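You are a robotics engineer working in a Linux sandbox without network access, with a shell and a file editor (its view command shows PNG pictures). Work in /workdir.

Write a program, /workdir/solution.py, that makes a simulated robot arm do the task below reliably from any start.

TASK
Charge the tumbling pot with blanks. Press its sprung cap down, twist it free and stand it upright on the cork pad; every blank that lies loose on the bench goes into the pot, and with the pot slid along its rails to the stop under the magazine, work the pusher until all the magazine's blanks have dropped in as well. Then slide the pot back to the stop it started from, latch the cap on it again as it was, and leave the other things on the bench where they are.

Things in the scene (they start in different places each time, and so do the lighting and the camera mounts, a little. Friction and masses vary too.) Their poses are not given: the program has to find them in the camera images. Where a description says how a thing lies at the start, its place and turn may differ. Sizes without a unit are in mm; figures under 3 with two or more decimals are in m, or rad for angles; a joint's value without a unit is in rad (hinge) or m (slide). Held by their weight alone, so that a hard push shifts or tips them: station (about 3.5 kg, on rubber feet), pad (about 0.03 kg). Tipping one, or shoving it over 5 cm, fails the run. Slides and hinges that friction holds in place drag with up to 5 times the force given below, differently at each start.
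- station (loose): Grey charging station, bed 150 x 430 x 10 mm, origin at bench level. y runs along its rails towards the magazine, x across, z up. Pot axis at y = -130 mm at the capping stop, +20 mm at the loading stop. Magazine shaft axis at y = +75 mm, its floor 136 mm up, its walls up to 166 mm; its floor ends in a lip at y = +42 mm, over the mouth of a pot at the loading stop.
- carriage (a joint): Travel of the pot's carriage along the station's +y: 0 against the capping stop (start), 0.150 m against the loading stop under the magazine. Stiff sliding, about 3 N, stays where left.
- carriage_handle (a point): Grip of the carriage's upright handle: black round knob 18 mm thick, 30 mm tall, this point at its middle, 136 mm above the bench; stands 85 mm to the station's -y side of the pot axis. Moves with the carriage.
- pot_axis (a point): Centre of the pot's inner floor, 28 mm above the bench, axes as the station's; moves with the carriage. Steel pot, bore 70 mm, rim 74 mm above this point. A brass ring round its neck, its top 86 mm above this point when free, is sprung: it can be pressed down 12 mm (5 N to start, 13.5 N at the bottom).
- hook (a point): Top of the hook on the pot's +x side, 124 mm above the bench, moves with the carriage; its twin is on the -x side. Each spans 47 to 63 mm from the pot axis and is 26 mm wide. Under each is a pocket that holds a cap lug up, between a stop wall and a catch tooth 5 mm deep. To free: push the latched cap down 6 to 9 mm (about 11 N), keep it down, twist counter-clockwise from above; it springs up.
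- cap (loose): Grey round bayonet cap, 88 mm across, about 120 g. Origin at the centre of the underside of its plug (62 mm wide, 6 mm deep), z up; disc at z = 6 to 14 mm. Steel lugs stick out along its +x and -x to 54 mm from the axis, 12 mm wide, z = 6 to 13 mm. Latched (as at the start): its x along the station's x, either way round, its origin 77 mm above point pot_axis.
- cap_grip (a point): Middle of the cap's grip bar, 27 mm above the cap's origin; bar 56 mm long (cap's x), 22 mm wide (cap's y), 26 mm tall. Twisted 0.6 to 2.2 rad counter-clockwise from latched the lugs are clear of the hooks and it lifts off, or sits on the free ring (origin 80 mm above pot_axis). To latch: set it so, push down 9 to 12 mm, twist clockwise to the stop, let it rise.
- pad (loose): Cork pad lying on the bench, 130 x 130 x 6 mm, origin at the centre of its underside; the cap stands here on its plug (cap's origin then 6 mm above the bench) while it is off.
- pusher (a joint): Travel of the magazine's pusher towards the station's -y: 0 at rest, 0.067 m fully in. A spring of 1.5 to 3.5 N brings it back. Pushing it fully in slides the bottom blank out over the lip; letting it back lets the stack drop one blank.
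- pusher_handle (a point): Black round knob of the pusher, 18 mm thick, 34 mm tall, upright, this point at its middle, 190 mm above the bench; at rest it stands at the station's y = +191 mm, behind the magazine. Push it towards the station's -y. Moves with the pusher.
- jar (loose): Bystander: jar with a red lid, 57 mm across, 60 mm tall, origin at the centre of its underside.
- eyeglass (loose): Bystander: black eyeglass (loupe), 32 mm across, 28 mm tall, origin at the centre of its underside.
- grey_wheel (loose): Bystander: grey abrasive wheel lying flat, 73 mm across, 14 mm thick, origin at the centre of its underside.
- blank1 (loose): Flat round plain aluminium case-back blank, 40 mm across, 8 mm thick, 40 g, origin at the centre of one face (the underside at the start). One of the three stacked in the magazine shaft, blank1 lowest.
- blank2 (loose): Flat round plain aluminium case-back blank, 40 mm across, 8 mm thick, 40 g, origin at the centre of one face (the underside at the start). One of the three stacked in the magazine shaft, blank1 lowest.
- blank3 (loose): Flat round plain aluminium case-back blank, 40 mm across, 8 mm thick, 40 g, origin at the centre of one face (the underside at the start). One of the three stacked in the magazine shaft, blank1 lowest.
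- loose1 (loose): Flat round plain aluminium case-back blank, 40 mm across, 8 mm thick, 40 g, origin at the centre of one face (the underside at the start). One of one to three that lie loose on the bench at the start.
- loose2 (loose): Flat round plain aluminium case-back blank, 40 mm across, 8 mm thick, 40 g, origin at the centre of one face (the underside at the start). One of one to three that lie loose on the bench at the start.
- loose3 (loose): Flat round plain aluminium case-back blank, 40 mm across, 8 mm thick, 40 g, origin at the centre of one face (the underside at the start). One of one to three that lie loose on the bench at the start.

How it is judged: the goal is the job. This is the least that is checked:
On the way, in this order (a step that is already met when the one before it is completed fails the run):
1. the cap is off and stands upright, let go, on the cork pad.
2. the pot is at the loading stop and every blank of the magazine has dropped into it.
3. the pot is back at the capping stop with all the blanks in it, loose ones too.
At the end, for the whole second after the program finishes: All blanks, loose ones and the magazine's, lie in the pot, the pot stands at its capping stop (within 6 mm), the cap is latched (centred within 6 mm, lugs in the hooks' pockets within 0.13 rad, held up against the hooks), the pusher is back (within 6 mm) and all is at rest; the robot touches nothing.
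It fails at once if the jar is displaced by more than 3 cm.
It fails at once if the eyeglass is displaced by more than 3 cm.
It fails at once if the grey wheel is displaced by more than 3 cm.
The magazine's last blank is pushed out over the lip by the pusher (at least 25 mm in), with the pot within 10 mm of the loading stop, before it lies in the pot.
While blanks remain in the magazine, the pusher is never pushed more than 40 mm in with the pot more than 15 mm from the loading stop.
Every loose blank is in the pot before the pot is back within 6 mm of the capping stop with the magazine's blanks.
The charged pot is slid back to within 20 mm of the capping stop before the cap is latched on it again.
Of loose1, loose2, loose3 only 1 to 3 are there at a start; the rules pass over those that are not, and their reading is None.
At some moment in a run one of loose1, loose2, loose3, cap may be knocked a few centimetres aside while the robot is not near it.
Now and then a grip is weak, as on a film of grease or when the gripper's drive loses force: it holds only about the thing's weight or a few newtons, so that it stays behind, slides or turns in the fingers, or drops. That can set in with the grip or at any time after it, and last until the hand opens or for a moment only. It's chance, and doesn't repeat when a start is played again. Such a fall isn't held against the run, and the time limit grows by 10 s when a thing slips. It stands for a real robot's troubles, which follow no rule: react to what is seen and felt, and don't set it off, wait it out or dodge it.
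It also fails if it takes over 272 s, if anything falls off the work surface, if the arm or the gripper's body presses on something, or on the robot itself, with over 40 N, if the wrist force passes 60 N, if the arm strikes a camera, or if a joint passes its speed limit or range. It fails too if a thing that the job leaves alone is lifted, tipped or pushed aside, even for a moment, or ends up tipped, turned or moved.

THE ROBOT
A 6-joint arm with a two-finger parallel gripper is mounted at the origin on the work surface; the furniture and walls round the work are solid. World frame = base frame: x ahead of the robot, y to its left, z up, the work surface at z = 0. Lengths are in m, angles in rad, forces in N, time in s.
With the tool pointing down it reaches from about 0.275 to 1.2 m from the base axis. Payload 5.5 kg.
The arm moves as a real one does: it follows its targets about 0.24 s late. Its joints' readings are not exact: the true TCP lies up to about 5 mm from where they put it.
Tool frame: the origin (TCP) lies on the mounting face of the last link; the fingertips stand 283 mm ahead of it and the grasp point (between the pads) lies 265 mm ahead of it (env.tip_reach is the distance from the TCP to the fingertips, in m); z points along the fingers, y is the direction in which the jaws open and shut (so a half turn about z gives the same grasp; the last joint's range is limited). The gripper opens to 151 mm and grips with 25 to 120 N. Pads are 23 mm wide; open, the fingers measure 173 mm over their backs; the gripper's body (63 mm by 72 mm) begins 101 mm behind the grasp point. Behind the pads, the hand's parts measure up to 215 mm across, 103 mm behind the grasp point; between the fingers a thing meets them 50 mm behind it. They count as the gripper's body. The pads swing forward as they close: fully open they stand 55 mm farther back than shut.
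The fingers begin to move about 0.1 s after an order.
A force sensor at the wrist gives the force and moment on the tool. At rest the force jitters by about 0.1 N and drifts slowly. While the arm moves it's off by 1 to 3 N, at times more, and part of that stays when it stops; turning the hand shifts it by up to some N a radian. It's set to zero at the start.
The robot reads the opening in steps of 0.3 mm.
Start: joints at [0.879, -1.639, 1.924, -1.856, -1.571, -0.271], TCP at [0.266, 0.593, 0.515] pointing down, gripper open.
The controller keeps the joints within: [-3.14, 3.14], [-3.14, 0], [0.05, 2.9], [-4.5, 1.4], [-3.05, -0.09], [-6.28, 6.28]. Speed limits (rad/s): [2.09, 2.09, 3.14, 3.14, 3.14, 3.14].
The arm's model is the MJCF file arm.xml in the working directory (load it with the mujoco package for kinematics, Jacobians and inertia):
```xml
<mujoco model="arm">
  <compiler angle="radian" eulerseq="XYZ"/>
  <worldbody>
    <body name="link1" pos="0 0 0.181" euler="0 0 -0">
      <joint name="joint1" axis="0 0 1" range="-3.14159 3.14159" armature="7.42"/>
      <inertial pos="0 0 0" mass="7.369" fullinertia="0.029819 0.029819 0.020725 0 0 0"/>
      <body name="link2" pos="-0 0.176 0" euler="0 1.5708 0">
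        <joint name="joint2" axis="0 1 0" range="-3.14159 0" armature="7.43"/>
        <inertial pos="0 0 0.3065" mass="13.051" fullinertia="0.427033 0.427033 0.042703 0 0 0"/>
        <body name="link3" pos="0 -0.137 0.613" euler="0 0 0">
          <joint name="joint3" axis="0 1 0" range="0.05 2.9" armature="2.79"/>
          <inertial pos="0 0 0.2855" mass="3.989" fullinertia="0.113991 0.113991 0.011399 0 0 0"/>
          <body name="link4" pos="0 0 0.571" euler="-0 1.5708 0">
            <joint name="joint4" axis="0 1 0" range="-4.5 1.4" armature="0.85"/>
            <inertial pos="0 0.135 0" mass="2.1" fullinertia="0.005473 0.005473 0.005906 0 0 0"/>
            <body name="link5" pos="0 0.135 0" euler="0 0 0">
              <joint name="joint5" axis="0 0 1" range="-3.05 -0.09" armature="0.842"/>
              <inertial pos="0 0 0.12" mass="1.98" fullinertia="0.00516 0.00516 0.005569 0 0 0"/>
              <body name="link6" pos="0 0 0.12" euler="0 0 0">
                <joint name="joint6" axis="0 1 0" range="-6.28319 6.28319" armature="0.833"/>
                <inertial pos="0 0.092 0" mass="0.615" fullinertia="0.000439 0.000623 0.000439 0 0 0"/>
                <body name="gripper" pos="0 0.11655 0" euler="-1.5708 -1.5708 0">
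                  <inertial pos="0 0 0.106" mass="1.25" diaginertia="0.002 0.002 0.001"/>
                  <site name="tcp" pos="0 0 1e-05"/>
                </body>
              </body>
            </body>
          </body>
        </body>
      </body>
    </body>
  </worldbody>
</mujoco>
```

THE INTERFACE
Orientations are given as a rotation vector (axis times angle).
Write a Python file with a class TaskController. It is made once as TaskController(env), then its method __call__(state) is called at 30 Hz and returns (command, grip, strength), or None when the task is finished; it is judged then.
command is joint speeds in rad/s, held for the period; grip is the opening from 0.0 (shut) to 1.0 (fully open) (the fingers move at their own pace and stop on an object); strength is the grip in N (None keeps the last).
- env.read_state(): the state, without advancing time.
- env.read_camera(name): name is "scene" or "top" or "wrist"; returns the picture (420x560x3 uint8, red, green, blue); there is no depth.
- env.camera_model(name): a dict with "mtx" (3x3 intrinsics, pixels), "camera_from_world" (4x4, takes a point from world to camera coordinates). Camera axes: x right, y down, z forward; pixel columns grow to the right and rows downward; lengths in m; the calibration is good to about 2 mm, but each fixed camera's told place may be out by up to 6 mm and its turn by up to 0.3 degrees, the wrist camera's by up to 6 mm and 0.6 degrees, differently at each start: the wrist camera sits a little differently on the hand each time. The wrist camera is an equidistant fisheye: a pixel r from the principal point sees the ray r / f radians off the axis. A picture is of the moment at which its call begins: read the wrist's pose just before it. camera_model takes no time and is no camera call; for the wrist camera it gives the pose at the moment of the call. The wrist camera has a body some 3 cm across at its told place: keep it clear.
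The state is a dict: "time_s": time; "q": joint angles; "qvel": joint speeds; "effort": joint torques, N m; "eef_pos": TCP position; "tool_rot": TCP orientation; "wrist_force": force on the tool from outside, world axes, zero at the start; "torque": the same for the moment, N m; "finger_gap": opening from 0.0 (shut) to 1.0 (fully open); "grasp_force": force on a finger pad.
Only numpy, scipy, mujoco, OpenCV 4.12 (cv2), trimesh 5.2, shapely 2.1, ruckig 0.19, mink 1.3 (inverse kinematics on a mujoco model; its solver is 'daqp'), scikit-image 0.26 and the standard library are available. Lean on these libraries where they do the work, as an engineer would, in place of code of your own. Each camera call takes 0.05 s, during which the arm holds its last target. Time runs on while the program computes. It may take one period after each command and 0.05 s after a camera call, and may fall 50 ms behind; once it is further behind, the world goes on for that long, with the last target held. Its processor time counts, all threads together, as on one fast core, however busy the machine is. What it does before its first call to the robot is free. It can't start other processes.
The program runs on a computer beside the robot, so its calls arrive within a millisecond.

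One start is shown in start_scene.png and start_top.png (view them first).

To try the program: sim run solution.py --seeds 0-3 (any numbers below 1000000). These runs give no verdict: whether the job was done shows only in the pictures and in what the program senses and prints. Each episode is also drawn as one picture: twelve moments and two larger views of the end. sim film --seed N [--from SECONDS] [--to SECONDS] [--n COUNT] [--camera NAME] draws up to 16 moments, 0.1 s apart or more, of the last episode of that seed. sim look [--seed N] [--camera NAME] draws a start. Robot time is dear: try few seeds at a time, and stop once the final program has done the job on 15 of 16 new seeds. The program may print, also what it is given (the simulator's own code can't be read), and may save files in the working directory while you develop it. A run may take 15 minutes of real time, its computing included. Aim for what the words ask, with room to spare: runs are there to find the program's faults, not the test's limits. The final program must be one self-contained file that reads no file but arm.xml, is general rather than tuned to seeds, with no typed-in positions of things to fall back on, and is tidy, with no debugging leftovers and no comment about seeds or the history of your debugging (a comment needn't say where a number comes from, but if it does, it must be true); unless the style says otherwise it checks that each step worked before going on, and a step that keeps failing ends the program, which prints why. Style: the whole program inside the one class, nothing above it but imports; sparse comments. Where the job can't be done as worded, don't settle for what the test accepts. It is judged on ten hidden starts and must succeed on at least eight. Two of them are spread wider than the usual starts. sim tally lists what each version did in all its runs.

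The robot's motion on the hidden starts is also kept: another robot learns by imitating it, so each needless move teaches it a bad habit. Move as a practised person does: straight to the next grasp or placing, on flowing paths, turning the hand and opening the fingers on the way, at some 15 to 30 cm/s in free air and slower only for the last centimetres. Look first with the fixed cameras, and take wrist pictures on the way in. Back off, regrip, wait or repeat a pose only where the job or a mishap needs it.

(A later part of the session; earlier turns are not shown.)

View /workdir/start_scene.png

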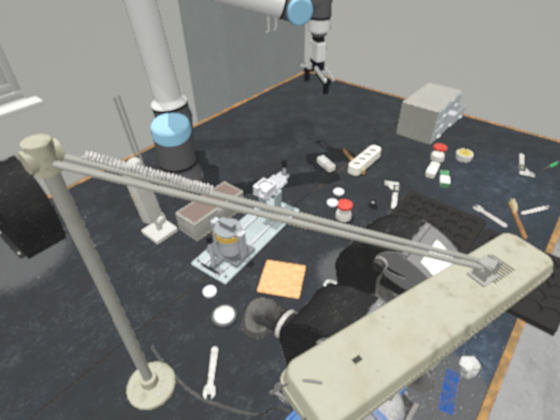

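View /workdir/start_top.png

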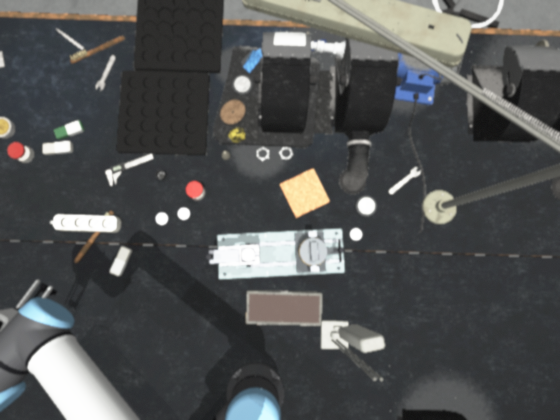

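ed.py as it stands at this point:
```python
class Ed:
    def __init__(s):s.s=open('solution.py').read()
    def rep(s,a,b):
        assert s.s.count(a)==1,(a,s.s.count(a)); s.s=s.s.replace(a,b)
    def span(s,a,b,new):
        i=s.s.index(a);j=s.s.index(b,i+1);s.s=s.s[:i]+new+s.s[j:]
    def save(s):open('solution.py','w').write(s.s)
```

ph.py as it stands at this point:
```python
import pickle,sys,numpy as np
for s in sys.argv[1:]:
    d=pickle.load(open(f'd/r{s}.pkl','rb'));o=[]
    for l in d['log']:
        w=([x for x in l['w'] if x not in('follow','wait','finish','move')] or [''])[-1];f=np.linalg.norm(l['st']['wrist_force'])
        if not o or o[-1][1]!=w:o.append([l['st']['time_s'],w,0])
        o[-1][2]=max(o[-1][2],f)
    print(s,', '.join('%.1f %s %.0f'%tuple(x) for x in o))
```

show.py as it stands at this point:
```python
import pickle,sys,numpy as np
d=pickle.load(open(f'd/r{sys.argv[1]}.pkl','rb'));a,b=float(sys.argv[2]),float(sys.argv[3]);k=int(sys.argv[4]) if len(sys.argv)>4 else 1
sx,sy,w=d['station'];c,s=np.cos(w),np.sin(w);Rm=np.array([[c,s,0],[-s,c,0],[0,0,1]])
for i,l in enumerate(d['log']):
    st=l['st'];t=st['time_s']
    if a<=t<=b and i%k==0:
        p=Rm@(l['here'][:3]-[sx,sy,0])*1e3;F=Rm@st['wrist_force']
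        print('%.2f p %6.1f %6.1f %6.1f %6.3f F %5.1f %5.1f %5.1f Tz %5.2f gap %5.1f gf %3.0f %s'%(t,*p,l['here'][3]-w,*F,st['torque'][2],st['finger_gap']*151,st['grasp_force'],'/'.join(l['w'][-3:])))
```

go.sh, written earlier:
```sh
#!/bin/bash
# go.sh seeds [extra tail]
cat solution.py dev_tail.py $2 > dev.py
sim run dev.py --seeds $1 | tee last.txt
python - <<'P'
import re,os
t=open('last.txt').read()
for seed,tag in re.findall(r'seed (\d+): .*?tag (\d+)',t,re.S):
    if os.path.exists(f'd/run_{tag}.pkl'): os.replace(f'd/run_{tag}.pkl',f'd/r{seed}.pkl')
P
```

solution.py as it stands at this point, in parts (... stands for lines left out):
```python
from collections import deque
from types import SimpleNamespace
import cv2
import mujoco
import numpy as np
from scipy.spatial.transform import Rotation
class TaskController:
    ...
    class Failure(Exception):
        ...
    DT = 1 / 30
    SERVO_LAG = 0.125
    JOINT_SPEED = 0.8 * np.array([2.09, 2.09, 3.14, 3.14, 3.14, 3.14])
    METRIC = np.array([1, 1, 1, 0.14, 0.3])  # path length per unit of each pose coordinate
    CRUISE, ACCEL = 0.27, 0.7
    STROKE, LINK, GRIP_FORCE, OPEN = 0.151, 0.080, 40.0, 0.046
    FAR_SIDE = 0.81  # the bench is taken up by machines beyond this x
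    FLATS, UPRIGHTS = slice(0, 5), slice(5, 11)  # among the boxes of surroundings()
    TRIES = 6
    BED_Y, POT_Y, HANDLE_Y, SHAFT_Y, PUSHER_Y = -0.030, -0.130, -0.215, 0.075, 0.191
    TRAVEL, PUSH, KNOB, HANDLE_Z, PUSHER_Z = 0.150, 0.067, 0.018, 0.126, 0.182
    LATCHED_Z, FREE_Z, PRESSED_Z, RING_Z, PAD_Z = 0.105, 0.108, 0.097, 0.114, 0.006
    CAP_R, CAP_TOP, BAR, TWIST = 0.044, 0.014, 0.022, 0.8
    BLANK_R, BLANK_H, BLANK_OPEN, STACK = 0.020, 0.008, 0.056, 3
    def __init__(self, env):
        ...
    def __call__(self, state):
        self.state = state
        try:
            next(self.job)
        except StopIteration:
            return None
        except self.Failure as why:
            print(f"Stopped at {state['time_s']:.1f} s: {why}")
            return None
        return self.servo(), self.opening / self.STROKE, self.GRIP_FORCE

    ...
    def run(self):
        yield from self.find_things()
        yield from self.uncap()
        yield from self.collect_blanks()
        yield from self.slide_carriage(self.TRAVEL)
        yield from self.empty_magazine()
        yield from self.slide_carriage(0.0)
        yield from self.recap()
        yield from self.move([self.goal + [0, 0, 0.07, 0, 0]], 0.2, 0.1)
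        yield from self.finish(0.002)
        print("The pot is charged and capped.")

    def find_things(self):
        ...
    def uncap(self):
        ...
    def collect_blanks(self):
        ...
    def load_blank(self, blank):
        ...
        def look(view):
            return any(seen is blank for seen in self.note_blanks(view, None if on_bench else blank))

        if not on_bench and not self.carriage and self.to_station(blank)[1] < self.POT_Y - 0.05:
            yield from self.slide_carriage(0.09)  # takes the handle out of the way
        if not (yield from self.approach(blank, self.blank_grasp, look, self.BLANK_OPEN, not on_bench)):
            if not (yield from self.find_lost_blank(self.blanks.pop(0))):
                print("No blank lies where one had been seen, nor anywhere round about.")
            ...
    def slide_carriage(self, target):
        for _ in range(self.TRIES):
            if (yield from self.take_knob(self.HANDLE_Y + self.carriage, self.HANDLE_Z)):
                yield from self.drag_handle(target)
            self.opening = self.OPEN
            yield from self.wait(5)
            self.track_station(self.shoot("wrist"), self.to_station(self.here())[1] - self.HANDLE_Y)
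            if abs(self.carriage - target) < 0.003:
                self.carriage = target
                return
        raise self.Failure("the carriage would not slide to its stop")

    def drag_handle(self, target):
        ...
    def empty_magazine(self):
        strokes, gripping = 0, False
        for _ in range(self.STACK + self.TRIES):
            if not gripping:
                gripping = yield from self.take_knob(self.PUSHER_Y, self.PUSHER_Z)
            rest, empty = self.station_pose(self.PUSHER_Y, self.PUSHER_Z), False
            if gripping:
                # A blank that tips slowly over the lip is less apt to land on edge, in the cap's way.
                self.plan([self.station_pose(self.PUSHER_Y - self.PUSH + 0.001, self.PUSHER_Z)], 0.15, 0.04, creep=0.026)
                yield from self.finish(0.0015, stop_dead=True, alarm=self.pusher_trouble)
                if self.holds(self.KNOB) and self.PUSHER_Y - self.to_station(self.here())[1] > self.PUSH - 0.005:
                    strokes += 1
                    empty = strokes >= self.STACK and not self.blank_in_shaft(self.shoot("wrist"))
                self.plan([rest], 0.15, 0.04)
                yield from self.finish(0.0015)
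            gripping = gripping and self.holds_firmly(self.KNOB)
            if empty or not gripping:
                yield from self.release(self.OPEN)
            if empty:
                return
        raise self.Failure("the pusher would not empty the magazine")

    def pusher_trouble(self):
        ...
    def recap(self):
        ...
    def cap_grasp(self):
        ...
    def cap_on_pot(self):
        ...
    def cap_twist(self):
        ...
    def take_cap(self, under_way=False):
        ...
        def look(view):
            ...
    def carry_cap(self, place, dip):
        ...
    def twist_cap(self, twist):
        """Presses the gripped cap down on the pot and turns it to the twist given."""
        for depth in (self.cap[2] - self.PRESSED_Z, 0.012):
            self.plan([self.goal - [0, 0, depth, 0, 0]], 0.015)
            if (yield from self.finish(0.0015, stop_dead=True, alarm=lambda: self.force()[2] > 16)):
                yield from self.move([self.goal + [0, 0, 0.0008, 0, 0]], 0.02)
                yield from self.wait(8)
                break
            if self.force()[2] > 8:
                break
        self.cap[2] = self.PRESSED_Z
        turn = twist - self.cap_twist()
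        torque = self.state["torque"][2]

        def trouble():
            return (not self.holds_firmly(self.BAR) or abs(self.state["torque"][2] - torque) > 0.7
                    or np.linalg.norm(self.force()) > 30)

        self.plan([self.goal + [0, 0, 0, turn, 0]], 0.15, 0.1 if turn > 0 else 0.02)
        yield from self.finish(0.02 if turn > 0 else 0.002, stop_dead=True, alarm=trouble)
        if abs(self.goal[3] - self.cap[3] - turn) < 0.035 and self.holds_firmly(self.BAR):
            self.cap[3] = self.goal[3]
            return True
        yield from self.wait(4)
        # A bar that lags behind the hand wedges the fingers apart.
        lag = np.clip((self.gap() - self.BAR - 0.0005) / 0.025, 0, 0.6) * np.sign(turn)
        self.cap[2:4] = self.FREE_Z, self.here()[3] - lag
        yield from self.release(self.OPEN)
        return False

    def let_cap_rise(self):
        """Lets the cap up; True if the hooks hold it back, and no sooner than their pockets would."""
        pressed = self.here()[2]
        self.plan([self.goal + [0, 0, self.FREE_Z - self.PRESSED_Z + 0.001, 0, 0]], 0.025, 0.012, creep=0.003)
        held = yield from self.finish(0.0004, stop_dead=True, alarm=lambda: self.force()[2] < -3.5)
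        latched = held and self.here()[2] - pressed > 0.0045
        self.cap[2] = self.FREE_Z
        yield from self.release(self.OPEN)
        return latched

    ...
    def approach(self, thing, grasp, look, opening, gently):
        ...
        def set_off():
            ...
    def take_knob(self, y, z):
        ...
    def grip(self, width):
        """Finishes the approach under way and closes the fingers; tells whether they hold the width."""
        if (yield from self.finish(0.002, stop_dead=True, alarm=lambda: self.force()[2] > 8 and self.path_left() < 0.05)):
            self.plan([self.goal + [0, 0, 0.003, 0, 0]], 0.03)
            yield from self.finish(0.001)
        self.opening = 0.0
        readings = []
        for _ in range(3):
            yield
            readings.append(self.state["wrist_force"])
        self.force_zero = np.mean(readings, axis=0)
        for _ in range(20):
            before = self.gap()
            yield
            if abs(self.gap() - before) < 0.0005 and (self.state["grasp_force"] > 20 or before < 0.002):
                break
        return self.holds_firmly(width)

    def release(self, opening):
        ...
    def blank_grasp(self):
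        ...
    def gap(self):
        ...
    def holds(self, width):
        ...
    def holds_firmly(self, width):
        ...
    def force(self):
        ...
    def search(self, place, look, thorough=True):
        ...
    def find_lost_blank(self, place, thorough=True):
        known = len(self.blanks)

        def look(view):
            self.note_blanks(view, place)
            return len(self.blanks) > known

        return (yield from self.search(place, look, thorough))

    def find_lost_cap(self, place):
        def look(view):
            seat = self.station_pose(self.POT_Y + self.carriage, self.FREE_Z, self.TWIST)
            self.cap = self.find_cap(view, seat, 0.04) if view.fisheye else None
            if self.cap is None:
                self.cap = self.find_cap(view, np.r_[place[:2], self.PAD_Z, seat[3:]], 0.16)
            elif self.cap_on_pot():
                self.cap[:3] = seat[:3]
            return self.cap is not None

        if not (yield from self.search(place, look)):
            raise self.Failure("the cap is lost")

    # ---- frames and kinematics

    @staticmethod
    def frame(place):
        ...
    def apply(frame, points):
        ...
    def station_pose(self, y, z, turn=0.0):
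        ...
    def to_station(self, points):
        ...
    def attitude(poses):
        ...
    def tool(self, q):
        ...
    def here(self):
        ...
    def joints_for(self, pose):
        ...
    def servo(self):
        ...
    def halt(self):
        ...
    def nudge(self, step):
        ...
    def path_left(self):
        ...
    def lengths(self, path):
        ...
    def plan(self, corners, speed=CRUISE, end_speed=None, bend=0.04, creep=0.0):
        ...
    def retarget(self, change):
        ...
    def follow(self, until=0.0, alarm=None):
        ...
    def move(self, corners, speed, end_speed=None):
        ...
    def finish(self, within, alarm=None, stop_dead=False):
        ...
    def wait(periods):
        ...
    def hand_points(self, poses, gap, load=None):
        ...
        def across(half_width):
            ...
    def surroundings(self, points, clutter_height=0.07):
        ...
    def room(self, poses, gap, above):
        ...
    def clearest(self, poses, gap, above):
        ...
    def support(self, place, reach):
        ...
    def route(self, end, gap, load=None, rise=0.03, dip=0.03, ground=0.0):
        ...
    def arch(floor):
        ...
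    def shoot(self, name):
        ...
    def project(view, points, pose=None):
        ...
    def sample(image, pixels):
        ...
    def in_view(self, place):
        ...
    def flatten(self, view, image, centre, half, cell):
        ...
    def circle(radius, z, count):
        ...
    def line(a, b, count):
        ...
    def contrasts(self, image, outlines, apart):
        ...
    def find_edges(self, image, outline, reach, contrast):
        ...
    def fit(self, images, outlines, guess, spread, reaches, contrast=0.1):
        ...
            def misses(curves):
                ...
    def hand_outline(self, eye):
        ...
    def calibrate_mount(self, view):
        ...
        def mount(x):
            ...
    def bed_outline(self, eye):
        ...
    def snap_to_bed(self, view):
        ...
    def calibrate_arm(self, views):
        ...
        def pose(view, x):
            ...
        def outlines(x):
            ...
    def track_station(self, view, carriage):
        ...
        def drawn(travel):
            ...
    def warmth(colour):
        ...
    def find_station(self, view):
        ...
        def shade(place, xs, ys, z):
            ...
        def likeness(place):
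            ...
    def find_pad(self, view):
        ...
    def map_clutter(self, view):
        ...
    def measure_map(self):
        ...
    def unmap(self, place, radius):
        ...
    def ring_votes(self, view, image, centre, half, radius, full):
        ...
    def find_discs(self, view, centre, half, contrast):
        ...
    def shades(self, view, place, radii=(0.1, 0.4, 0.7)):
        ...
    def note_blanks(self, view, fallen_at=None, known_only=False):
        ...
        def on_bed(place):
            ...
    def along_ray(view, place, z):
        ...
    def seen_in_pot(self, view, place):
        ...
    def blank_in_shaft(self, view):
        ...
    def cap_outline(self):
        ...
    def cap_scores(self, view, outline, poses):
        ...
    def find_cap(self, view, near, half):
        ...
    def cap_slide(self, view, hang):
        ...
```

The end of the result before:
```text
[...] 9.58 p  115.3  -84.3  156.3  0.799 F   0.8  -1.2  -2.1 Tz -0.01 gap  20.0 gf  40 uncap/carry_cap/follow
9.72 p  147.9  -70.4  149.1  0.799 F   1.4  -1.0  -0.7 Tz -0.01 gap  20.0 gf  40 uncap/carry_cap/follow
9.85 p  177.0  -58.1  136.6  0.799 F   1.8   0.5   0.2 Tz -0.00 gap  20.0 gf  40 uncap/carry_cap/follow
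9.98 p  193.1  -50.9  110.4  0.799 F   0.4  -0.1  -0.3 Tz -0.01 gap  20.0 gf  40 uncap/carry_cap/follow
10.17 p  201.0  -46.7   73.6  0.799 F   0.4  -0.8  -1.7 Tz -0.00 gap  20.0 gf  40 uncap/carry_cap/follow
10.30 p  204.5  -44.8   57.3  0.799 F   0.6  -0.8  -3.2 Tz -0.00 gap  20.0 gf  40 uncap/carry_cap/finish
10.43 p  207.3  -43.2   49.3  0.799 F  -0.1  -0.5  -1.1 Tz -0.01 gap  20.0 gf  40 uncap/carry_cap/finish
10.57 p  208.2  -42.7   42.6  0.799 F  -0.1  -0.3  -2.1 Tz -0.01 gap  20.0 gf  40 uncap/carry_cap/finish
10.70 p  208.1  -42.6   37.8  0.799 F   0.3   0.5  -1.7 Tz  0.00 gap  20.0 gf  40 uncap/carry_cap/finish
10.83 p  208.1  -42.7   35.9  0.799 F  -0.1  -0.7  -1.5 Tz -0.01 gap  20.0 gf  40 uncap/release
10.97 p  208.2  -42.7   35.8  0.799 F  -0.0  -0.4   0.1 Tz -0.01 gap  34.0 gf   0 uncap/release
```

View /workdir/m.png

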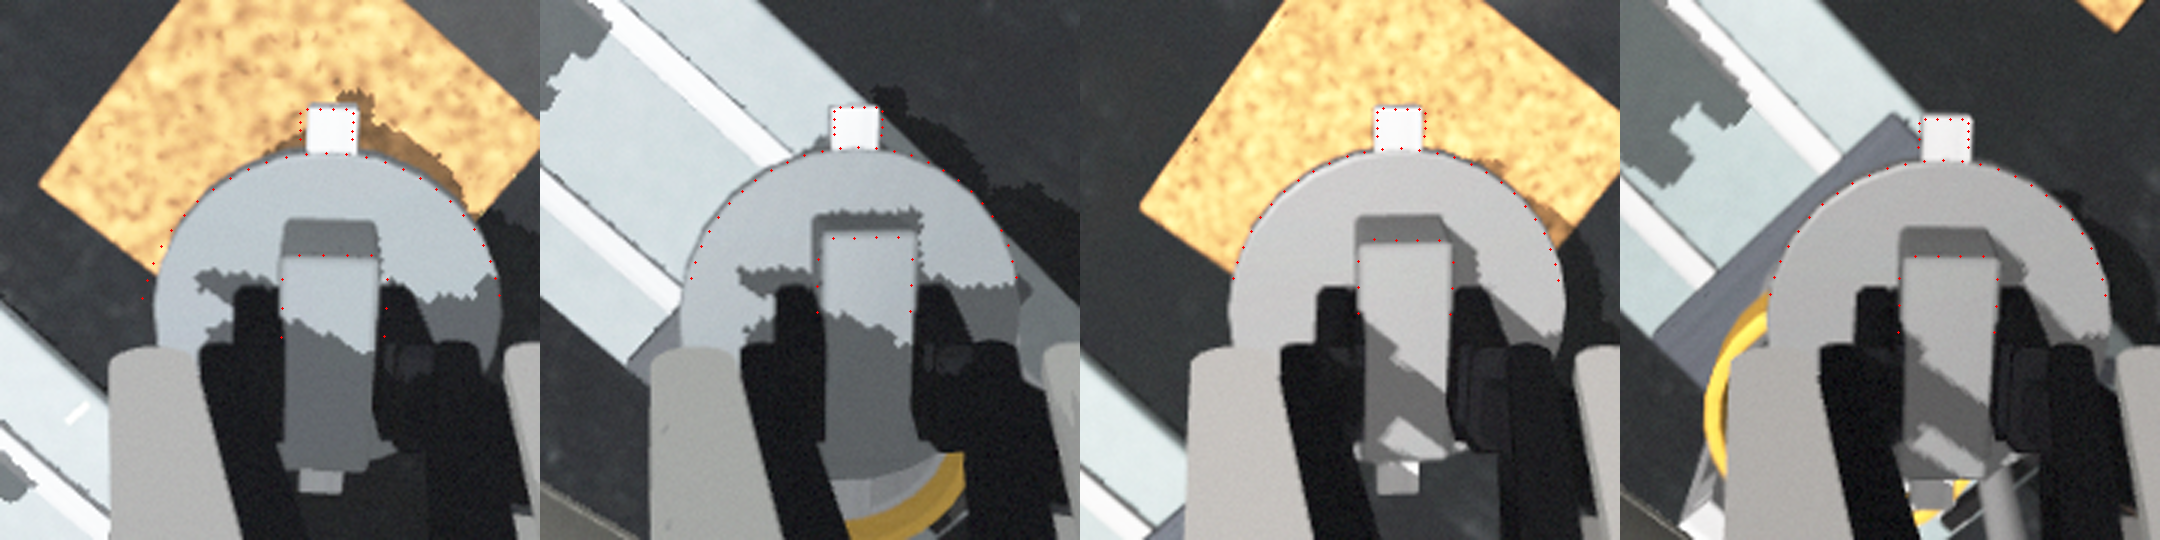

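```bash
cd /workdir && sed -i 's/    TRIES = 6/    TRIES = 8/' solution.py && python - <<'P'
import re,ast
s=open('solution.py').read()
t=ast.parse(s);cls=[n for n in t.body if isinstance(n,ast.ClassDef)][0]
names=[n.name for n in cls.body if isinstance(n,ast.FunctionDef)]
for n in cls.body:
    if isinstance(n,ast.Assign):
        names+=[x.id for x in ast.walk(n.targets[0]) if isinstance(x,ast.Name)]
for n in names:
    if len(re.findall(r'\b'+n+r'\b',s))<2: print('unused',n)
for f in ast.walk(cls):
    if isinstance(f,ast.FunctionDef):
        st={x.id for x in ast.walk(f) if isinstance(x,ast.Name) and isinstance(x.ctx,ast.Store)}|{a.arg for a in f.args.args}
        ld={x.id for x in ast.walk(f) if isinstance(x,ast.Name) and isinstance(x.ctx,ast.Load)}
        if st-ld-{'_'}: print(f.name,st-ld-{'_'})
for i,l in enumerate(s.splitlines(),1):
    if len(l)>120: print(i,len(l),l)
print(len(s.splitlines()))
P
grep -n "#" solution.py
```

```text
unused __init__
unused __call__
204 121                 self.plan([self.station_pose(self.PUSHER_Y - self.PUSH + 0.001, self.PUSHER_Z)], 0.15, 0.04, creep=0.026)
366 122         if (yield from self.finish(0.002, stop_dead=True, alarm=lambda: self.force()[2] > 8 and self.path_left() < 0.05)):
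643 121         crowding = (np.clip(1 - room / 0.016, 0, 5) ** 2).sum(axis=1) + 10 * (room[:, self.UPRIGHTS] < 0.004).any(axis=1)
831 121         corners = np.array([(0.075 * u, self.BED_Y + 0.215 * v, 0.010) for u, v in ((1, -1), (1, 1), (-1, 1), (-1, -1))])
885 121         travel, miss = self.fit([brass], lambda x: [drawn(x[0])], [travels[falls.sum(axis=1).argmax()]], [0.003], (3, 2))
1106
23:    METRIC = np.array([1, 1, 1, 0.14, 0.3])  # path length per unit of each pose coordinate
26:    FAR_SIDE = 0.81  # the bench is taken up by machines beyond this x
27:    FLATS, UPRIGHTS = slice(0, 5), slice(5, 11)  # among the boxes of surroundings()
67:    # ---- the job
140:            yield from self.slide_carriage(0.09)  # takes the handle out of the way
180:        # Under an upward force the arm gives outwards as well as upwards.
203:                # A blank that tips slowly over the lip is less apt to land on edge, in the cap's way.
232:    # ---- handling the cap
318:        # A bar that lags behind the hand wedges the fingers apart.
334:    # ---- gripping
394:        # A leaning hand grips with the lower corner of its pads.
414:    # ---- mishaps
455:    # ---- frames and kinematics
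503:    # ---- motion
592:    # ---- keeping clear
613:        # x, y, half width, half length, corner radius, height, in the station's frame
688:    # ---- pictures
787:    # ---- calibration
890:    # ---- finding things
1052:        # Its edge shows against the tongue in the three corners of the shaft that the hand leaves free.
```

```bash
cd /workdir && cat > e4.py <<'P'
from ed import Ed
e=Ed()
e.rep("self.plan([self.station_pose(self.PUSHER_Y - self.PUSH + 0.001, self.PUSHER_Z)], 0.15, 0.04, creep=0.026)","self.plan([pushed], 0.15, 0.04, creep=0.026)")
e.rep("""            rest, empty = self.station_pose(self.PUSHER_Y, self.PUSHER_Z), False
""","""            rest, pushed = (self.station_pose(self.PUSHER_Y - way, self.PUSHER_Z) for way in (0, self.PUSH - 0.001))
            empty = False
""")
e.rep("""        if (yield from self.finish(0.002, stop_dead=True, alarm=lambda: self.force()[2] > 8 and self.path_left() < 0.05)):
""","""        def touched_down():
            return self.force()[2] > 8 and self.path_left() < 0.05

        if (yield from self.finish(0.002, stop_dead=True, alarm=touched_down)):
""")
e.rep(""".sum(axis=1) + 10 * (room[:, self.UPRIGHTS] < 0.004).any(axis=1)
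""",""".sum(axis=1)
        crowding += 10 * (room[:, self.UPRIGHTS] < 0.004).any(axis=1)
""")
e.rep("corners = np.array([(0.075 * u, self.BED_Y + 0.215 * v, 0.010) for u, v in ((1, -1), (1, 1), (-1, 1), (-1, -1))])","corners = np.array([(1, -1, 1), (1, 1, 1), (-1, 1, 1), (-1, -1, 1)]) * [0.075, 0.215, 0.01] + [0, self.BED_Y, 0]")
e.rep("""        travel, miss = self.fit([brass], lambda x: [drawn(x[0])], [travels[falls.sum(axis=1).argmax()]], [0.003], (3, 2))
""","""        start = travels[falls.sum(axis=1).argmax()]
        travel, miss = self.fit([brass], lambda x: [drawn(x[0])], [start], [0.003], (3, 2))
""")
e.save()
import pickle
d=pickle.load(open('d/inj.pkl','rb'));d['382599']=dict(r=[75]);pickle.dump(d,open('d/inj.pkl','wb'))
P
python e4.py; awk 'length>120' solution.py; ./go.sh 4 inj_tail.py; python ph.py 4
```

```text
seed 4: ran (62.15 s)
  peaks (forces smoothed over 0.04 s; joint_speed as a share of its limit): {'wrist_N': 28.01, 'joint_speed': 0.44}
  printed:
    tag 382599
    3.1 blanks [[57.0, 377.0], [145.0, 255.0], [151.0, -243.0]] pad [203. -92.]
    28.6 track: moved [-0.1  0.6  0.1] carriage 150.6 hand 151.3
    37.0 shaft False
    42.5 track: moved [-0.1 -0.2 -0.4] carriage 0.2 hand -1.0
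    46.2 INJECT r 75
    46.4 LOST cap at [  37. -124.  163.]
    48.0  cap [  28. -130.  108.] 0.88
    49.0 approach: seen True moved [  -9.    1.   11. -282.    0.]
    54.4 TWIST failed 0.26
    56.6 TWIST failed 0.32
    The pot is charged and capped.
    weak [(55.5, 'twist_cap')] late [(12.7, 0.13), (18.5, 0.13)]
seed 4 drawn, picture: /workdir/pics/film_50_4.png
1 run
4 0.0 find_things 3, 3.1 grip 6, 4.5 twist_cap 11, 6.2 carry_cap 10, 8.3 release 2, 8.5 approach 4, 9.9 grip 27, 10.9 load_blank 6, 12.6 release 2, 12.7 approach 5, 14.9 grip 25, 15.8 load_blank 5, 18.4 release 2, 18.5 approach 3, 21.0 grip 27, 22.0 load_blank 5, 24.8 release 2, 24.9 grip 18, 26.6 drag_handle 22, 28.4 slide_carriage 15, 28.6 grip 15, 30.9 empty_magazine 10, 38.0 release 7, 38.3 grip 17, 40.5 drag_handle 29, 42.3 slide_carriage 24, 42.5 approach 3, 44.0 grip 26, 45.0 carry_cap 3, 46.4 search 3, 48.0 approach 3, 49.0 grip 29, 51.2 carry_cap 25, 52.1 twist_cap 24, 54.2 release 11, 54.4 grip 6, 55.3 twist_cap 10, 56.4 release 10, 56.6 grip 8, 57.4 twist_cap 30, 59.1 let_cap_rise 10, 59.8 release 17, 60.0  3
```

View /workdir/pics/film_50_4.png

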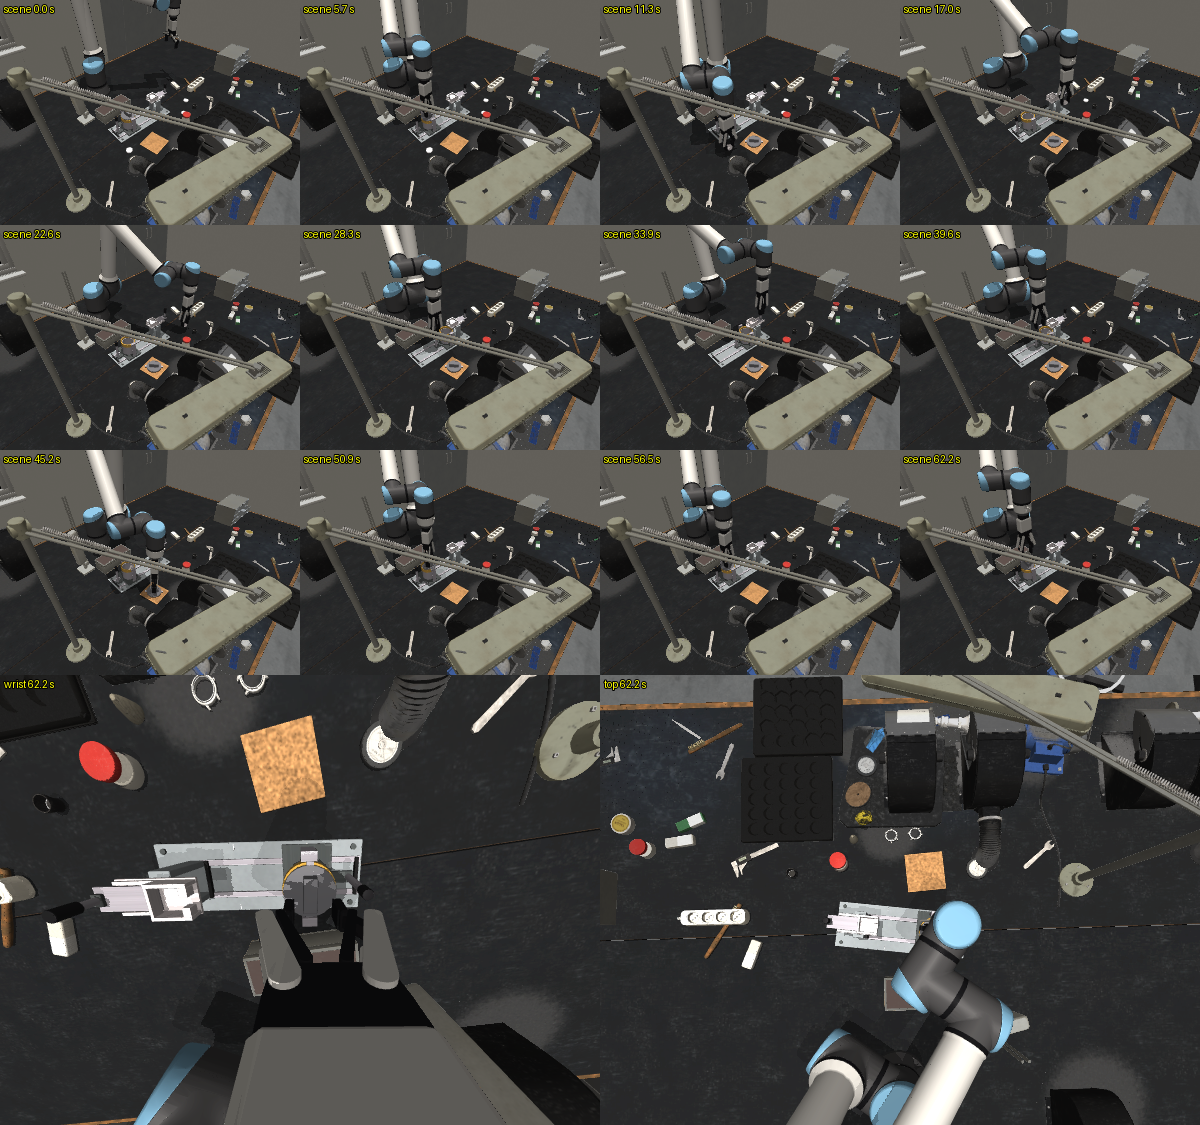

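```bash
cd /workdir && cat > e5.py <<'P'
from ed import Ed
e=Ed()
e.rep("""            print(f"Stopped at {state['time_s']:.1f} s: {why}")
            return None
        return self.servo(), self.opening / self.STROKE, self.GRIP_FORCE
""","""            self.report(f"stopping, as {why}")
            return None
        return self.servo(), self.opening / self.STROKE, self.GRIP_FORCE

    def report(self, news):
        print(f"{self.state['time_s']:.1f} s: {news}")
""")
e.rep('print("The pot is charged and capped.")','self.report("the pot is charged and capped")')
e.rep('print("No blank lies where one had been seen, nor anywhere round about.")','self.report("no blank lies where one had been seen, nor anywhere round about")')
e.rep("""                self.carriage = target
                return
""","""                self.carriage = target
                return
            self.report("the carriage has stopped short")
""")
e.rep("""            if empty:
                return
""","""            if empty:
                return
            if not gripping:
                self.report("the pusher's knob has slipped")
""")
e.rep("""        yield from self.wait(4)
        # A bar""","""        self.report("the cap has slipped or jammed in the twist")
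        yield from self.wait(4)
        # A bar""")
e.rep("""        self.cap[2] = self.FREE_Z
        yield from self.release(self.OPEN)
        return latched""","""        if not latched:
            self.report("the cap's lugs are not in the pockets")
        self.cap[2] = self.FREE_Z
        yield from self.release(self.OPEN)
        return latched""")
e.rep("""                else:
                    set_off()
""","""                else:
                    self.report(f"heading for a place {1000 * np.linalg.norm((thing - before)[:2]):.0f} mm aside")
                    set_off()
""")
e.rep("""        return self.holds_firmly(width)

    def release""","""        if not self.holds_firmly(width):
            self.report("the grip is weak or has missed")
        return self.holds_firmly(width)

    def release""")
e.rep("""        known = len(self.blanks)

""","""        self.report("looking for a blank that has slipped or moved")
        known = len(self.blanks)

""")
e.rep("""        if not (yield from self.search(place, look)):
            raise""","""        self.report("looking for the cap, which has slipped or moved")
        if not (yield from self.search(place, look)):
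            raise""")
e.save()
P
python e5.py; awk 'length>120' solution.py; python -c "import solution"; sim run solution.py --seeds 1000-1003
```

```text
seed 1000: ran (52.67 s)
  peaks (forces smoothed over 0.04 s; joint_speed as a share of its limit): {'wrist_N': 26.34, 'joint_speed': 0.34}
  printed:
    51.4 s: the pot is charged and capped
seed 1001: ran (44.73 s)
  peaks (forces smoothed over 0.04 s; joint_speed as a share of its limit): {'wrist_N': 30.36, 'joint_speed': 0.34}
  printed:
    39.9 s: the cap's lugs are not in the pockets
    43.4 s: the pot is charged and capped
seed 1002: ran (47.77 s)
  peaks (forces smoothed over 0.04 s; joint_speed as a share of its limit): {'wrist_N': 29.99, 'joint_speed': 0.51}
  printed:
    46.5 s: the pot is charged and capped
seed 1003: ran (41.43 s)
  peaks (forces smoothed over 0.04 s; joint_speed as a share of its limit): {'wrist_N': 28.31, 'joint_speed': 0.34}
  printed:
    40.1 s: the pot is charged and capped
seed 1000 drawn, picture: /workdir/pics/film_54_1000.png
seed 1001 drawn, picture: /workdir/pics/film_54_1001.png
seed 1002 drawn, picture: /workdir/pics/film_54_1002.png
seed 1003 drawn, picture: /workdir/pics/film_54_1003.png
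4 run
```

```bash
cd /workdir && cat > ends.py <<'P'
import sys,glob,cv2,numpy as np,os
ims=[]
for s in sys.argv[1:]:
    f=max(glob.glob(f'pics/film_*_{s}.png'),key=os.path.getmtime);im=cv2.imread(f)[675:].copy();cv2.putText(im,s,(100,14),0,.5,(0,255,255));ims.append(im)
cv2.imwrite('m.png',np.vstack(ims))
P
python ends.py 1000 1001 1002 1003; sim film --seed 1001 --from 36.5 --to 43.4 --n 16 --camera wrist
```

View /workdir/m.png

```text
picture: /workdir/pics/part_3_1001.png
```

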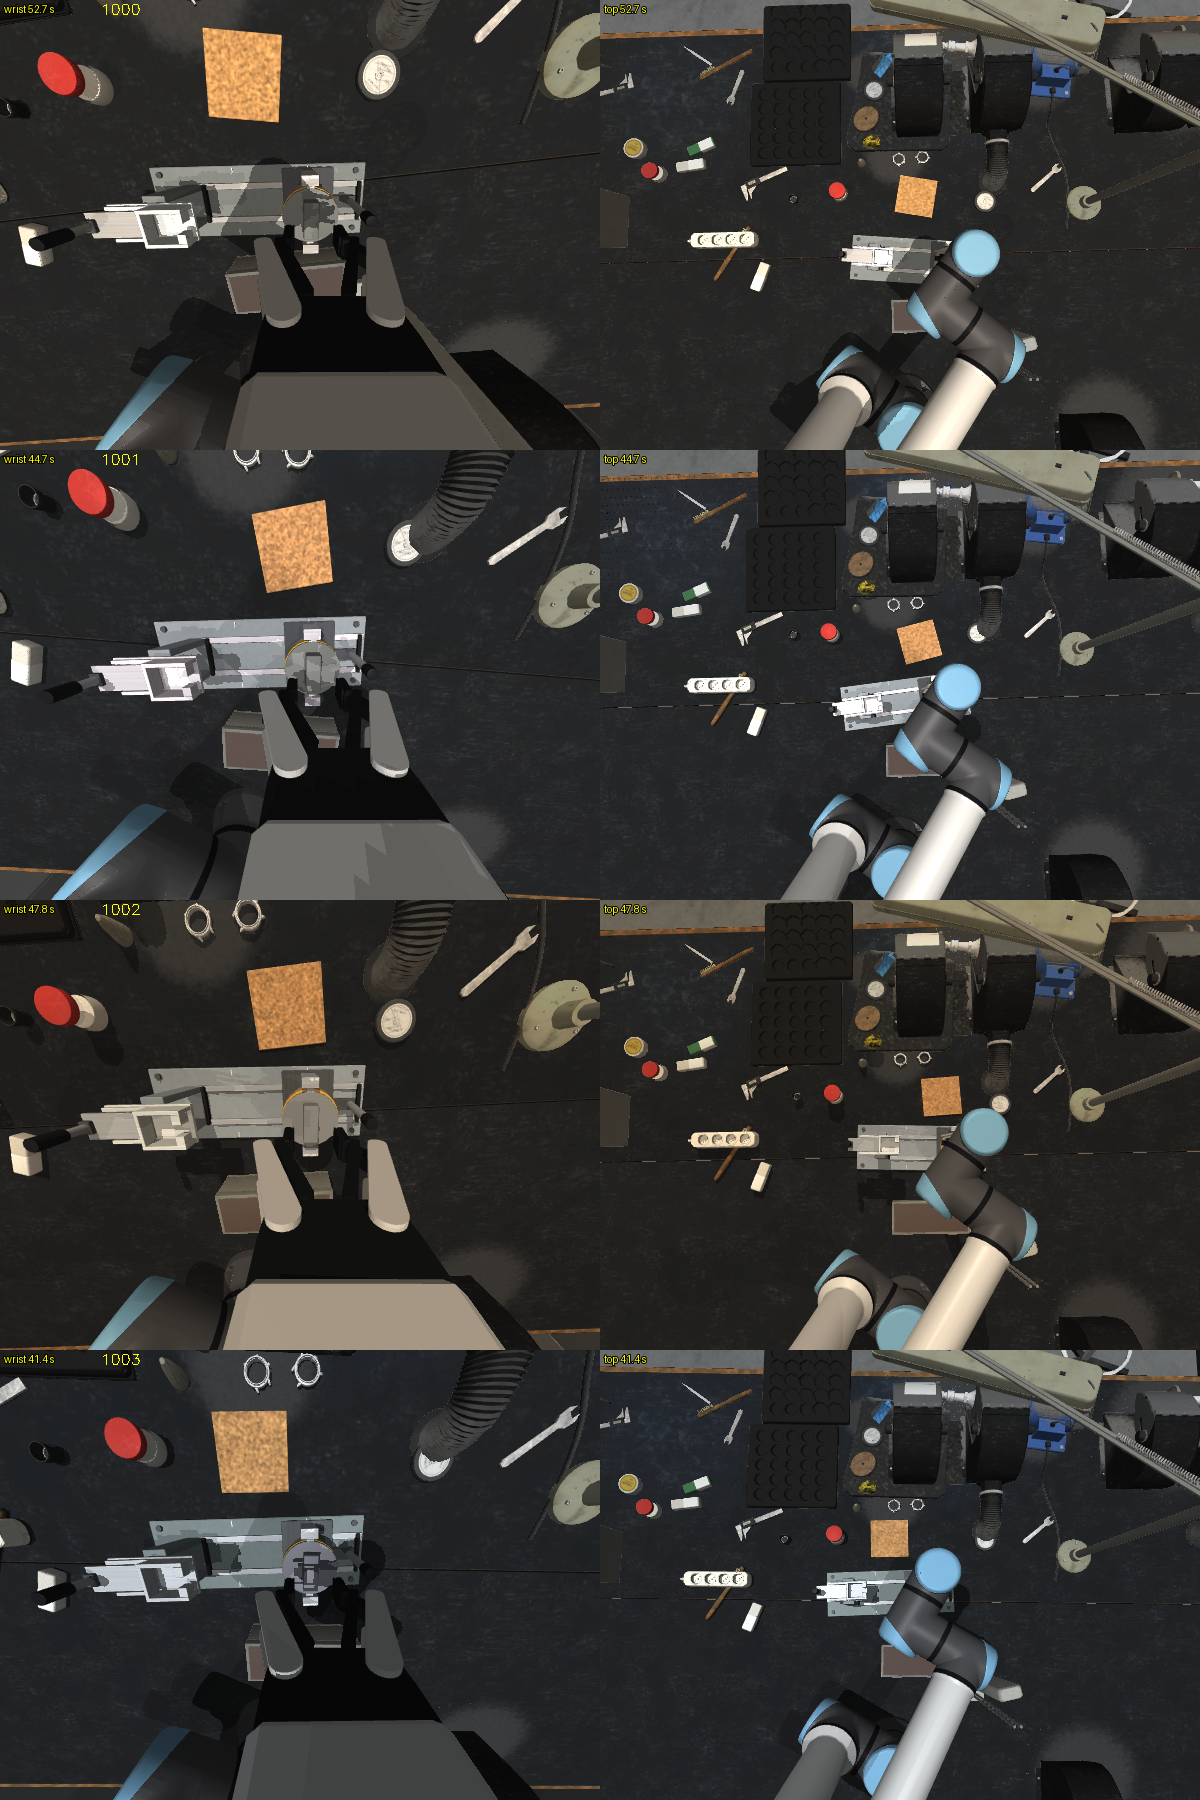

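View /workdir/pics/part_3_1001.png

```bash
cd /workdir && ./go.sh 1001 && python - <<'P'
import pickle,os
d=pickle.load(open('d/r1001.pkl','rb'));t=[l['st']['time_s'] for l in d['log'] if 'let_cap_rise' in l['w']][0]
os.system(f'python show.py 1001 {t-2.8} {t+.9} 2')
P
```

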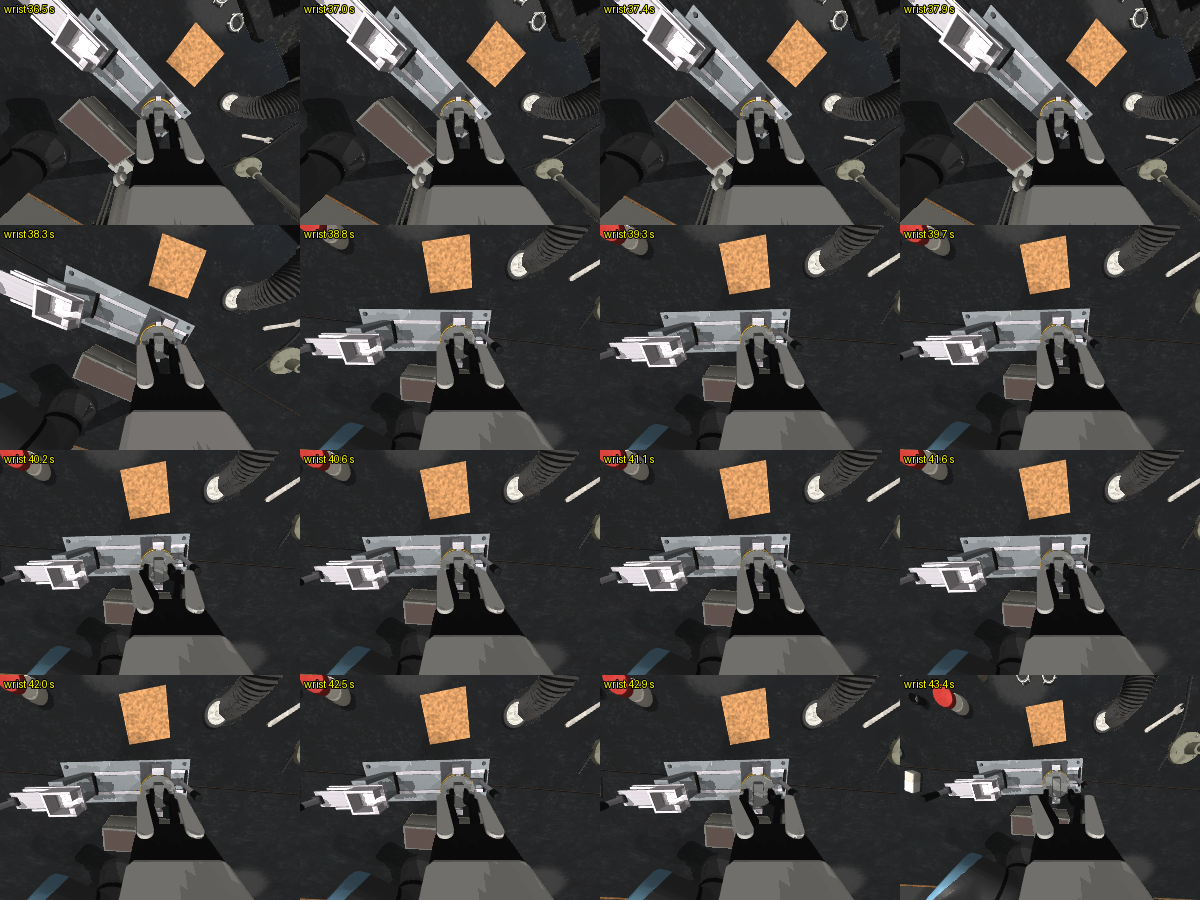

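```text
seed 1001: ran (42.03 s)
  peaks (forces smoothed over 0.04 s; joint_speed as a share of its limit): {'wrist_N': 30.36, 'joint_speed': 0.34}
  printed:
    tag 417697
    3.2 blanks [[40.0, 314.0]] pad [ 195. -104.]
    18.2 track: moved [-0.3  1.6  2. ] carriage 149.0 hand 151.2
    26.7 shaft False
    32.2 track: moved [-0.  -0.1 -0.9] carriage -0.4 hand -1.3
    40.7 s: the pot is charged and capped
    weak [] late []
seed 1001 drawn, picture: /workdir/pics/film_55_1001.png
1 run
36.20 p    3.6 -130.2  157.6  0.800 F  -0.1  -0.1   0.1 Tz  0.00 gap  20.3 gf  41 recap/carry_cap/finish
36.27 p    0.2 -130.5  151.3  0.800 F   0.5  -0.2  -0.8 Tz -0.00 gap  20.3 gf  41 recap/carry_cap/finish
36.33 p   -0.9 -130.4  143.8  0.800 F   0.3  -0.1  -1.4 Tz -0.00 gap  20.3 gf  41 recap/carry_cap/finish
36.40 p   -1.0 -130.3  137.1  0.800 F   0.1  -0.1  -1.3 Tz -0.00 gap  20.3 gf  40 recap/carry_cap/finish
36.47 p   -0.8 -130.1  131.8  0.800 F   1.1  -0.2  -1.8 Tz -0.00 gap  20.3 gf  40 recap/carry_cap/finish
36.53 p   -0.6 -130.0  128.0  0.800 F   0.8  -0.9  -2.0 Tz -0.00 gap  20.3 gf  40 recap/carry_cap/finish
36.60 p   -0.5 -130.0  125.5  0.800 F   0.9  -0.6  -1.5 Tz  0.00 gap  20.3 gf  40 recap/carry_cap/finish
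36.67 p   -0.2 -130.0  124.1  0.800 F  -0.4   0.1   3.6 Tz -0.00 gap  20.3 gf  41 recap/carry_cap/finish
36.73 p   -0.0 -130.1  123.4  0.800 F  -0.7   0.3   3.9 Tz -0.00 gap  20.3 gf  41 twist_cap/twist_cap/finish
36.80 p    0.1 -130.2  123.2  0.800 F  -0.8   0.1   4.3 Tz -0.01 gap  20.3 gf  41 twist_cap/twist_cap/finish
36.87 p    0.1 -130.2  123.1  0.800 F  -0.7   0.0   4.5 Tz  0.00 gap  20.3 gf  41 twist_cap/twist_cap/finish
36.93 p    0.2 -130.2  122.9  0.800 F  -0.7   0.2   4.9 Tz -0.00 gap  20.3 gf  41 twist_cap/twist_cap/finish
37.00 p    0.2 -130.2  122.4  0.800 F  -0.8   0.0   5.3 Tz -0.01 gap  20.3 gf  41 twist_cap/twist_cap/finish
37.07 p    0.2 -130.2  121.7  0.800 F  -0.6   0.3   5.5 Tz -0.01 gap  20.3 gf  41 twist_cap/twist_cap/finish
37.13 p    0.3 -130.2  120.7  0.800 F  -0.5   0.6   6.3 Tz -0.01 gap  20.3 gf  41 twist_cap/twist_cap/finish
37.20 p    0.3 -130.3  119.8  0.800 F  -1.0   0.4   6.7 Tz  0.00 gap  20.3 gf  42 twist_cap/twist_cap/finish
37.27 p    0.3 -130.3  118.8  0.800 F  -1.0   0.7   7.3 Tz -0.00 gap  20.3 gf  42 twist_cap/twist_cap/finish
37.33 p    0.3 -130.3  117.9  0.800 F  -1.3   0.7   8.1 Tz -0.00 gap  20.3 gf  42 twist_cap/twist_cap/finish
37.40 p    0.4 -130.3  116.9  0.800 F  -1.6   0.9   8.2 Tz -0.01 gap  20.3 gf  42 twist_cap/twist_cap/finish
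37.47 p    0.4 -130.3  116.0  0.800 F  -1.3   1.1   9.5 Tz -0.00 gap  20.3 gf  42 twist_cap/twist_cap/finish
37.53 p    0.4 -130.4  115.0  0.800 F  -1.5   1.2   9.9 Tz -0.00 gap  20.3 gf  42 twist_cap/twist_cap/finish
37.60 p    0.5 -130.4  114.1  0.800 F  -1.6   1.1  10.9 Tz -0.00 gap  20.3 gf  42 twist_cap/twist_cap/finish
37.67 p    0.5 -130.4  113.4  0.800 F  -1.5   1.3  11.3 Tz  0.00 gap  20.3 gf  42 twist_cap/twist_cap/finish
37.73 p    0.5 -130.4  112.9  0.800 F  -1.5   1.6  11.6 Tz  0.00 gap  20.3 gf  42 twist_cap/twist_cap/finish
37.80 p    0.5 -130.4  112.8  0.800 F  -1.8   1.6  11.6 Tz  0.01 gap  20.3 gf  42 twist_cap/twist_cap/finish
37.87 p    0.5 -130.4  112.7  0.798 F  -1.3   1.3  11.6 Tz  0.07 gap  20.3 gf  42 twist_cap/twist_cap/finish
37.93 p    0.6 -130.5  112.8  0.787 F  -0.2   0.6  11.3 Tz  0.10 gap  20.3 gf  42 twist_cap/twist_cap/finish
38.00 p    0.7 -130.6  112.9  0.760 F   0.7   0.6  11.2 Tz  0.10 gap  20.3 gf  42 twist_cap/twist_cap/finish
38.07 p    0.8 -130.7  113.0  0.712 F   0.4  -0.7  10.9 Tz  0.10 gap  20.3 gf  42 twist_cap/twist_cap/finish
38.13 p    0.8 -130.7  113.0  0.650 F   0.1   0.6  10.0 Tz  0.10 gap  20.3 gf  42 twist_cap/twist_cap/finish
38.20 p    0.8 -130.7  113.0  0.582 F   0.3   0.2  11.1 Tz  0.10 gap  20.3 gf  42 twist_cap/twist_cap/finish
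38.27 p    0.8 -130.7  113.0  0.510 F  -0.2   0.1  11.7 Tz  0.10 gap  20.3 gf  42 twist_cap/twist_cap/finish
38.33 p    0.8 -130.7  113.0  0.439 F   0.4  -0.3  11.1 Tz  0.10 gap  20.3 gf  42 twist_cap/twist_cap/finish
38.40 p    0.8 -130.7  113.0  0.367 F   1.5  -0.3  11.7 Tz  0.09 gap  20.3 gf  42 twist_cap/twist_cap/finish
38.47 p    0.8 -130.7  113.0  0.296 F   1.2  -0.9  12.6 Tz  0.09 gap  20.3 gf  42 twist_cap/twist_cap/finish
38.53 p    0.8 -130.7  113.0  0.227 F   0.7  -0.5  11.7 Tz  0.10 gap  20.3 gf  42 twist_cap/twist_cap/finish
38.60 p    0.8 -130.7  113.0  0.163 F   0.3  -0.2  11.8 Tz  0.09 gap  20.3 gf  42 twist_cap/twist_cap/finish
38.67 p    0.8 -130.7  113.0  0.108 F   0.9  -0.7  11.6 Tz  0.09 gap  20.3 gf  42 twist_cap/twist_cap/finish
38.73 p    0.8 -130.7  113.0  0.063 F   1.3  -1.1  10.6 Tz  0.09 gap  20.3 gf  42 twist_cap/twist_cap/finish
38.80 p    0.8 -130.7  113.0  0.030 F   2.0  -0.8  11.4 Tz  0.10 gap  20.3 gf  42 twist_cap/twist_cap/finish
38.87 p    0.8 -130.7  113.0  0.008 F   1.1  -0.7  11.3 Tz  0.09 gap  20.3 gf  42 twist_cap/twist_cap/finish
38.93 p    0.8 -130.7  113.0 -0.007 F   0.9  -0.9  10.8 Tz  0.09 gap  20.3 gf  42 twist_cap/twist_cap/finish
39.00 p    0.8 -130.7  113.0 -0.015 F   1.3  -0.7  11.2 Tz  0.09 gap  20.3 gf  42 let_cap_rise/let_cap_rise/finish
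39.07 p    0.8 -130.7  113.0 -0.019 F   1.1  -0.8  10.7 Tz  0.13 gap  20.3 gf  42 let_cap_rise/let_cap_rise/finish
39.13 p    0.8 -130.7  113.1 -0.020 F   1.4  -0.7  10.5 Tz  0.14 gap  20.3 gf  42 let_cap_rise/let_cap_rise/finish
39.20 p    0.7 -130.6  113.5 -0.021 F   1.2  -0.7  10.3 Tz  0.14 gap  20.3 gf  42 let_cap_rise/let_cap_rise/finish
39.27 p    0.7 -130.6  114.4 -0.021 F   1.6  -0.9  10.0 Tz  0.13 gap  20.3 gf  42 let_cap_rise/let_cap_rise/finish
39.33 p    0.7 -130.6  115.7 -0.020 F   2.0  -1.3   8.7 Tz  0.12 gap  20.3 gf  42 let_cap_rise/let_cap_rise/finish
39.40 p    0.7 -130.6  117.2 -0.020 F   1.8  -1.5   7.7 Tz  0.08 gap  20.3 gf  42 let_cap_rise/let_cap_rise/finish
39.47 p    0.7 -130.5  118.7 -0.020 F   2.2  -1.3   6.8 Tz  0.05 gap  20.3 gf  42 let_cap_rise/let_cap_rise/finish
39.53 p    0.6 -130.5  119.9 -0.020 F   2.3  -1.0   5.9 Tz  0.04 gap  20.3 gf  42 let_cap_rise/let_cap_rise/finish
39.60 p    0.6 -130.5  120.9 -0.020 F   2.0  -1.2   6.1 Tz  0.01 gap  20.3 gf  41 let_cap_rise/let_cap_rise/finish
39.67 p    0.6 -130.5  121.8 -0.020 F   2.7  -1.7   3.3 Tz  0.02 gap  20.3 gf  41 let_cap_rise/let_cap_rise/finish
39.73 p    0.1 -130.1  122.0 -0.020 F   3.9  -3.2  -9.0 Tz -0.00 gap  20.0 gf  40 let_cap_rise/let_cap_rise/release
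39.80 p    0.0 -130.0  122.0 -0.020 F   1.5  -1.6  -4.0 Tz  0.00 gap  20.0 gf  41 let_cap_rise/let_cap_rise/release
39.87 p    0.1 -130.1  121.8 -0.020 F   1.3  -0.9  -0.0 Tz -0.01 gap  29.1 gf   0 let_cap_rise/let_cap_rise/release
```

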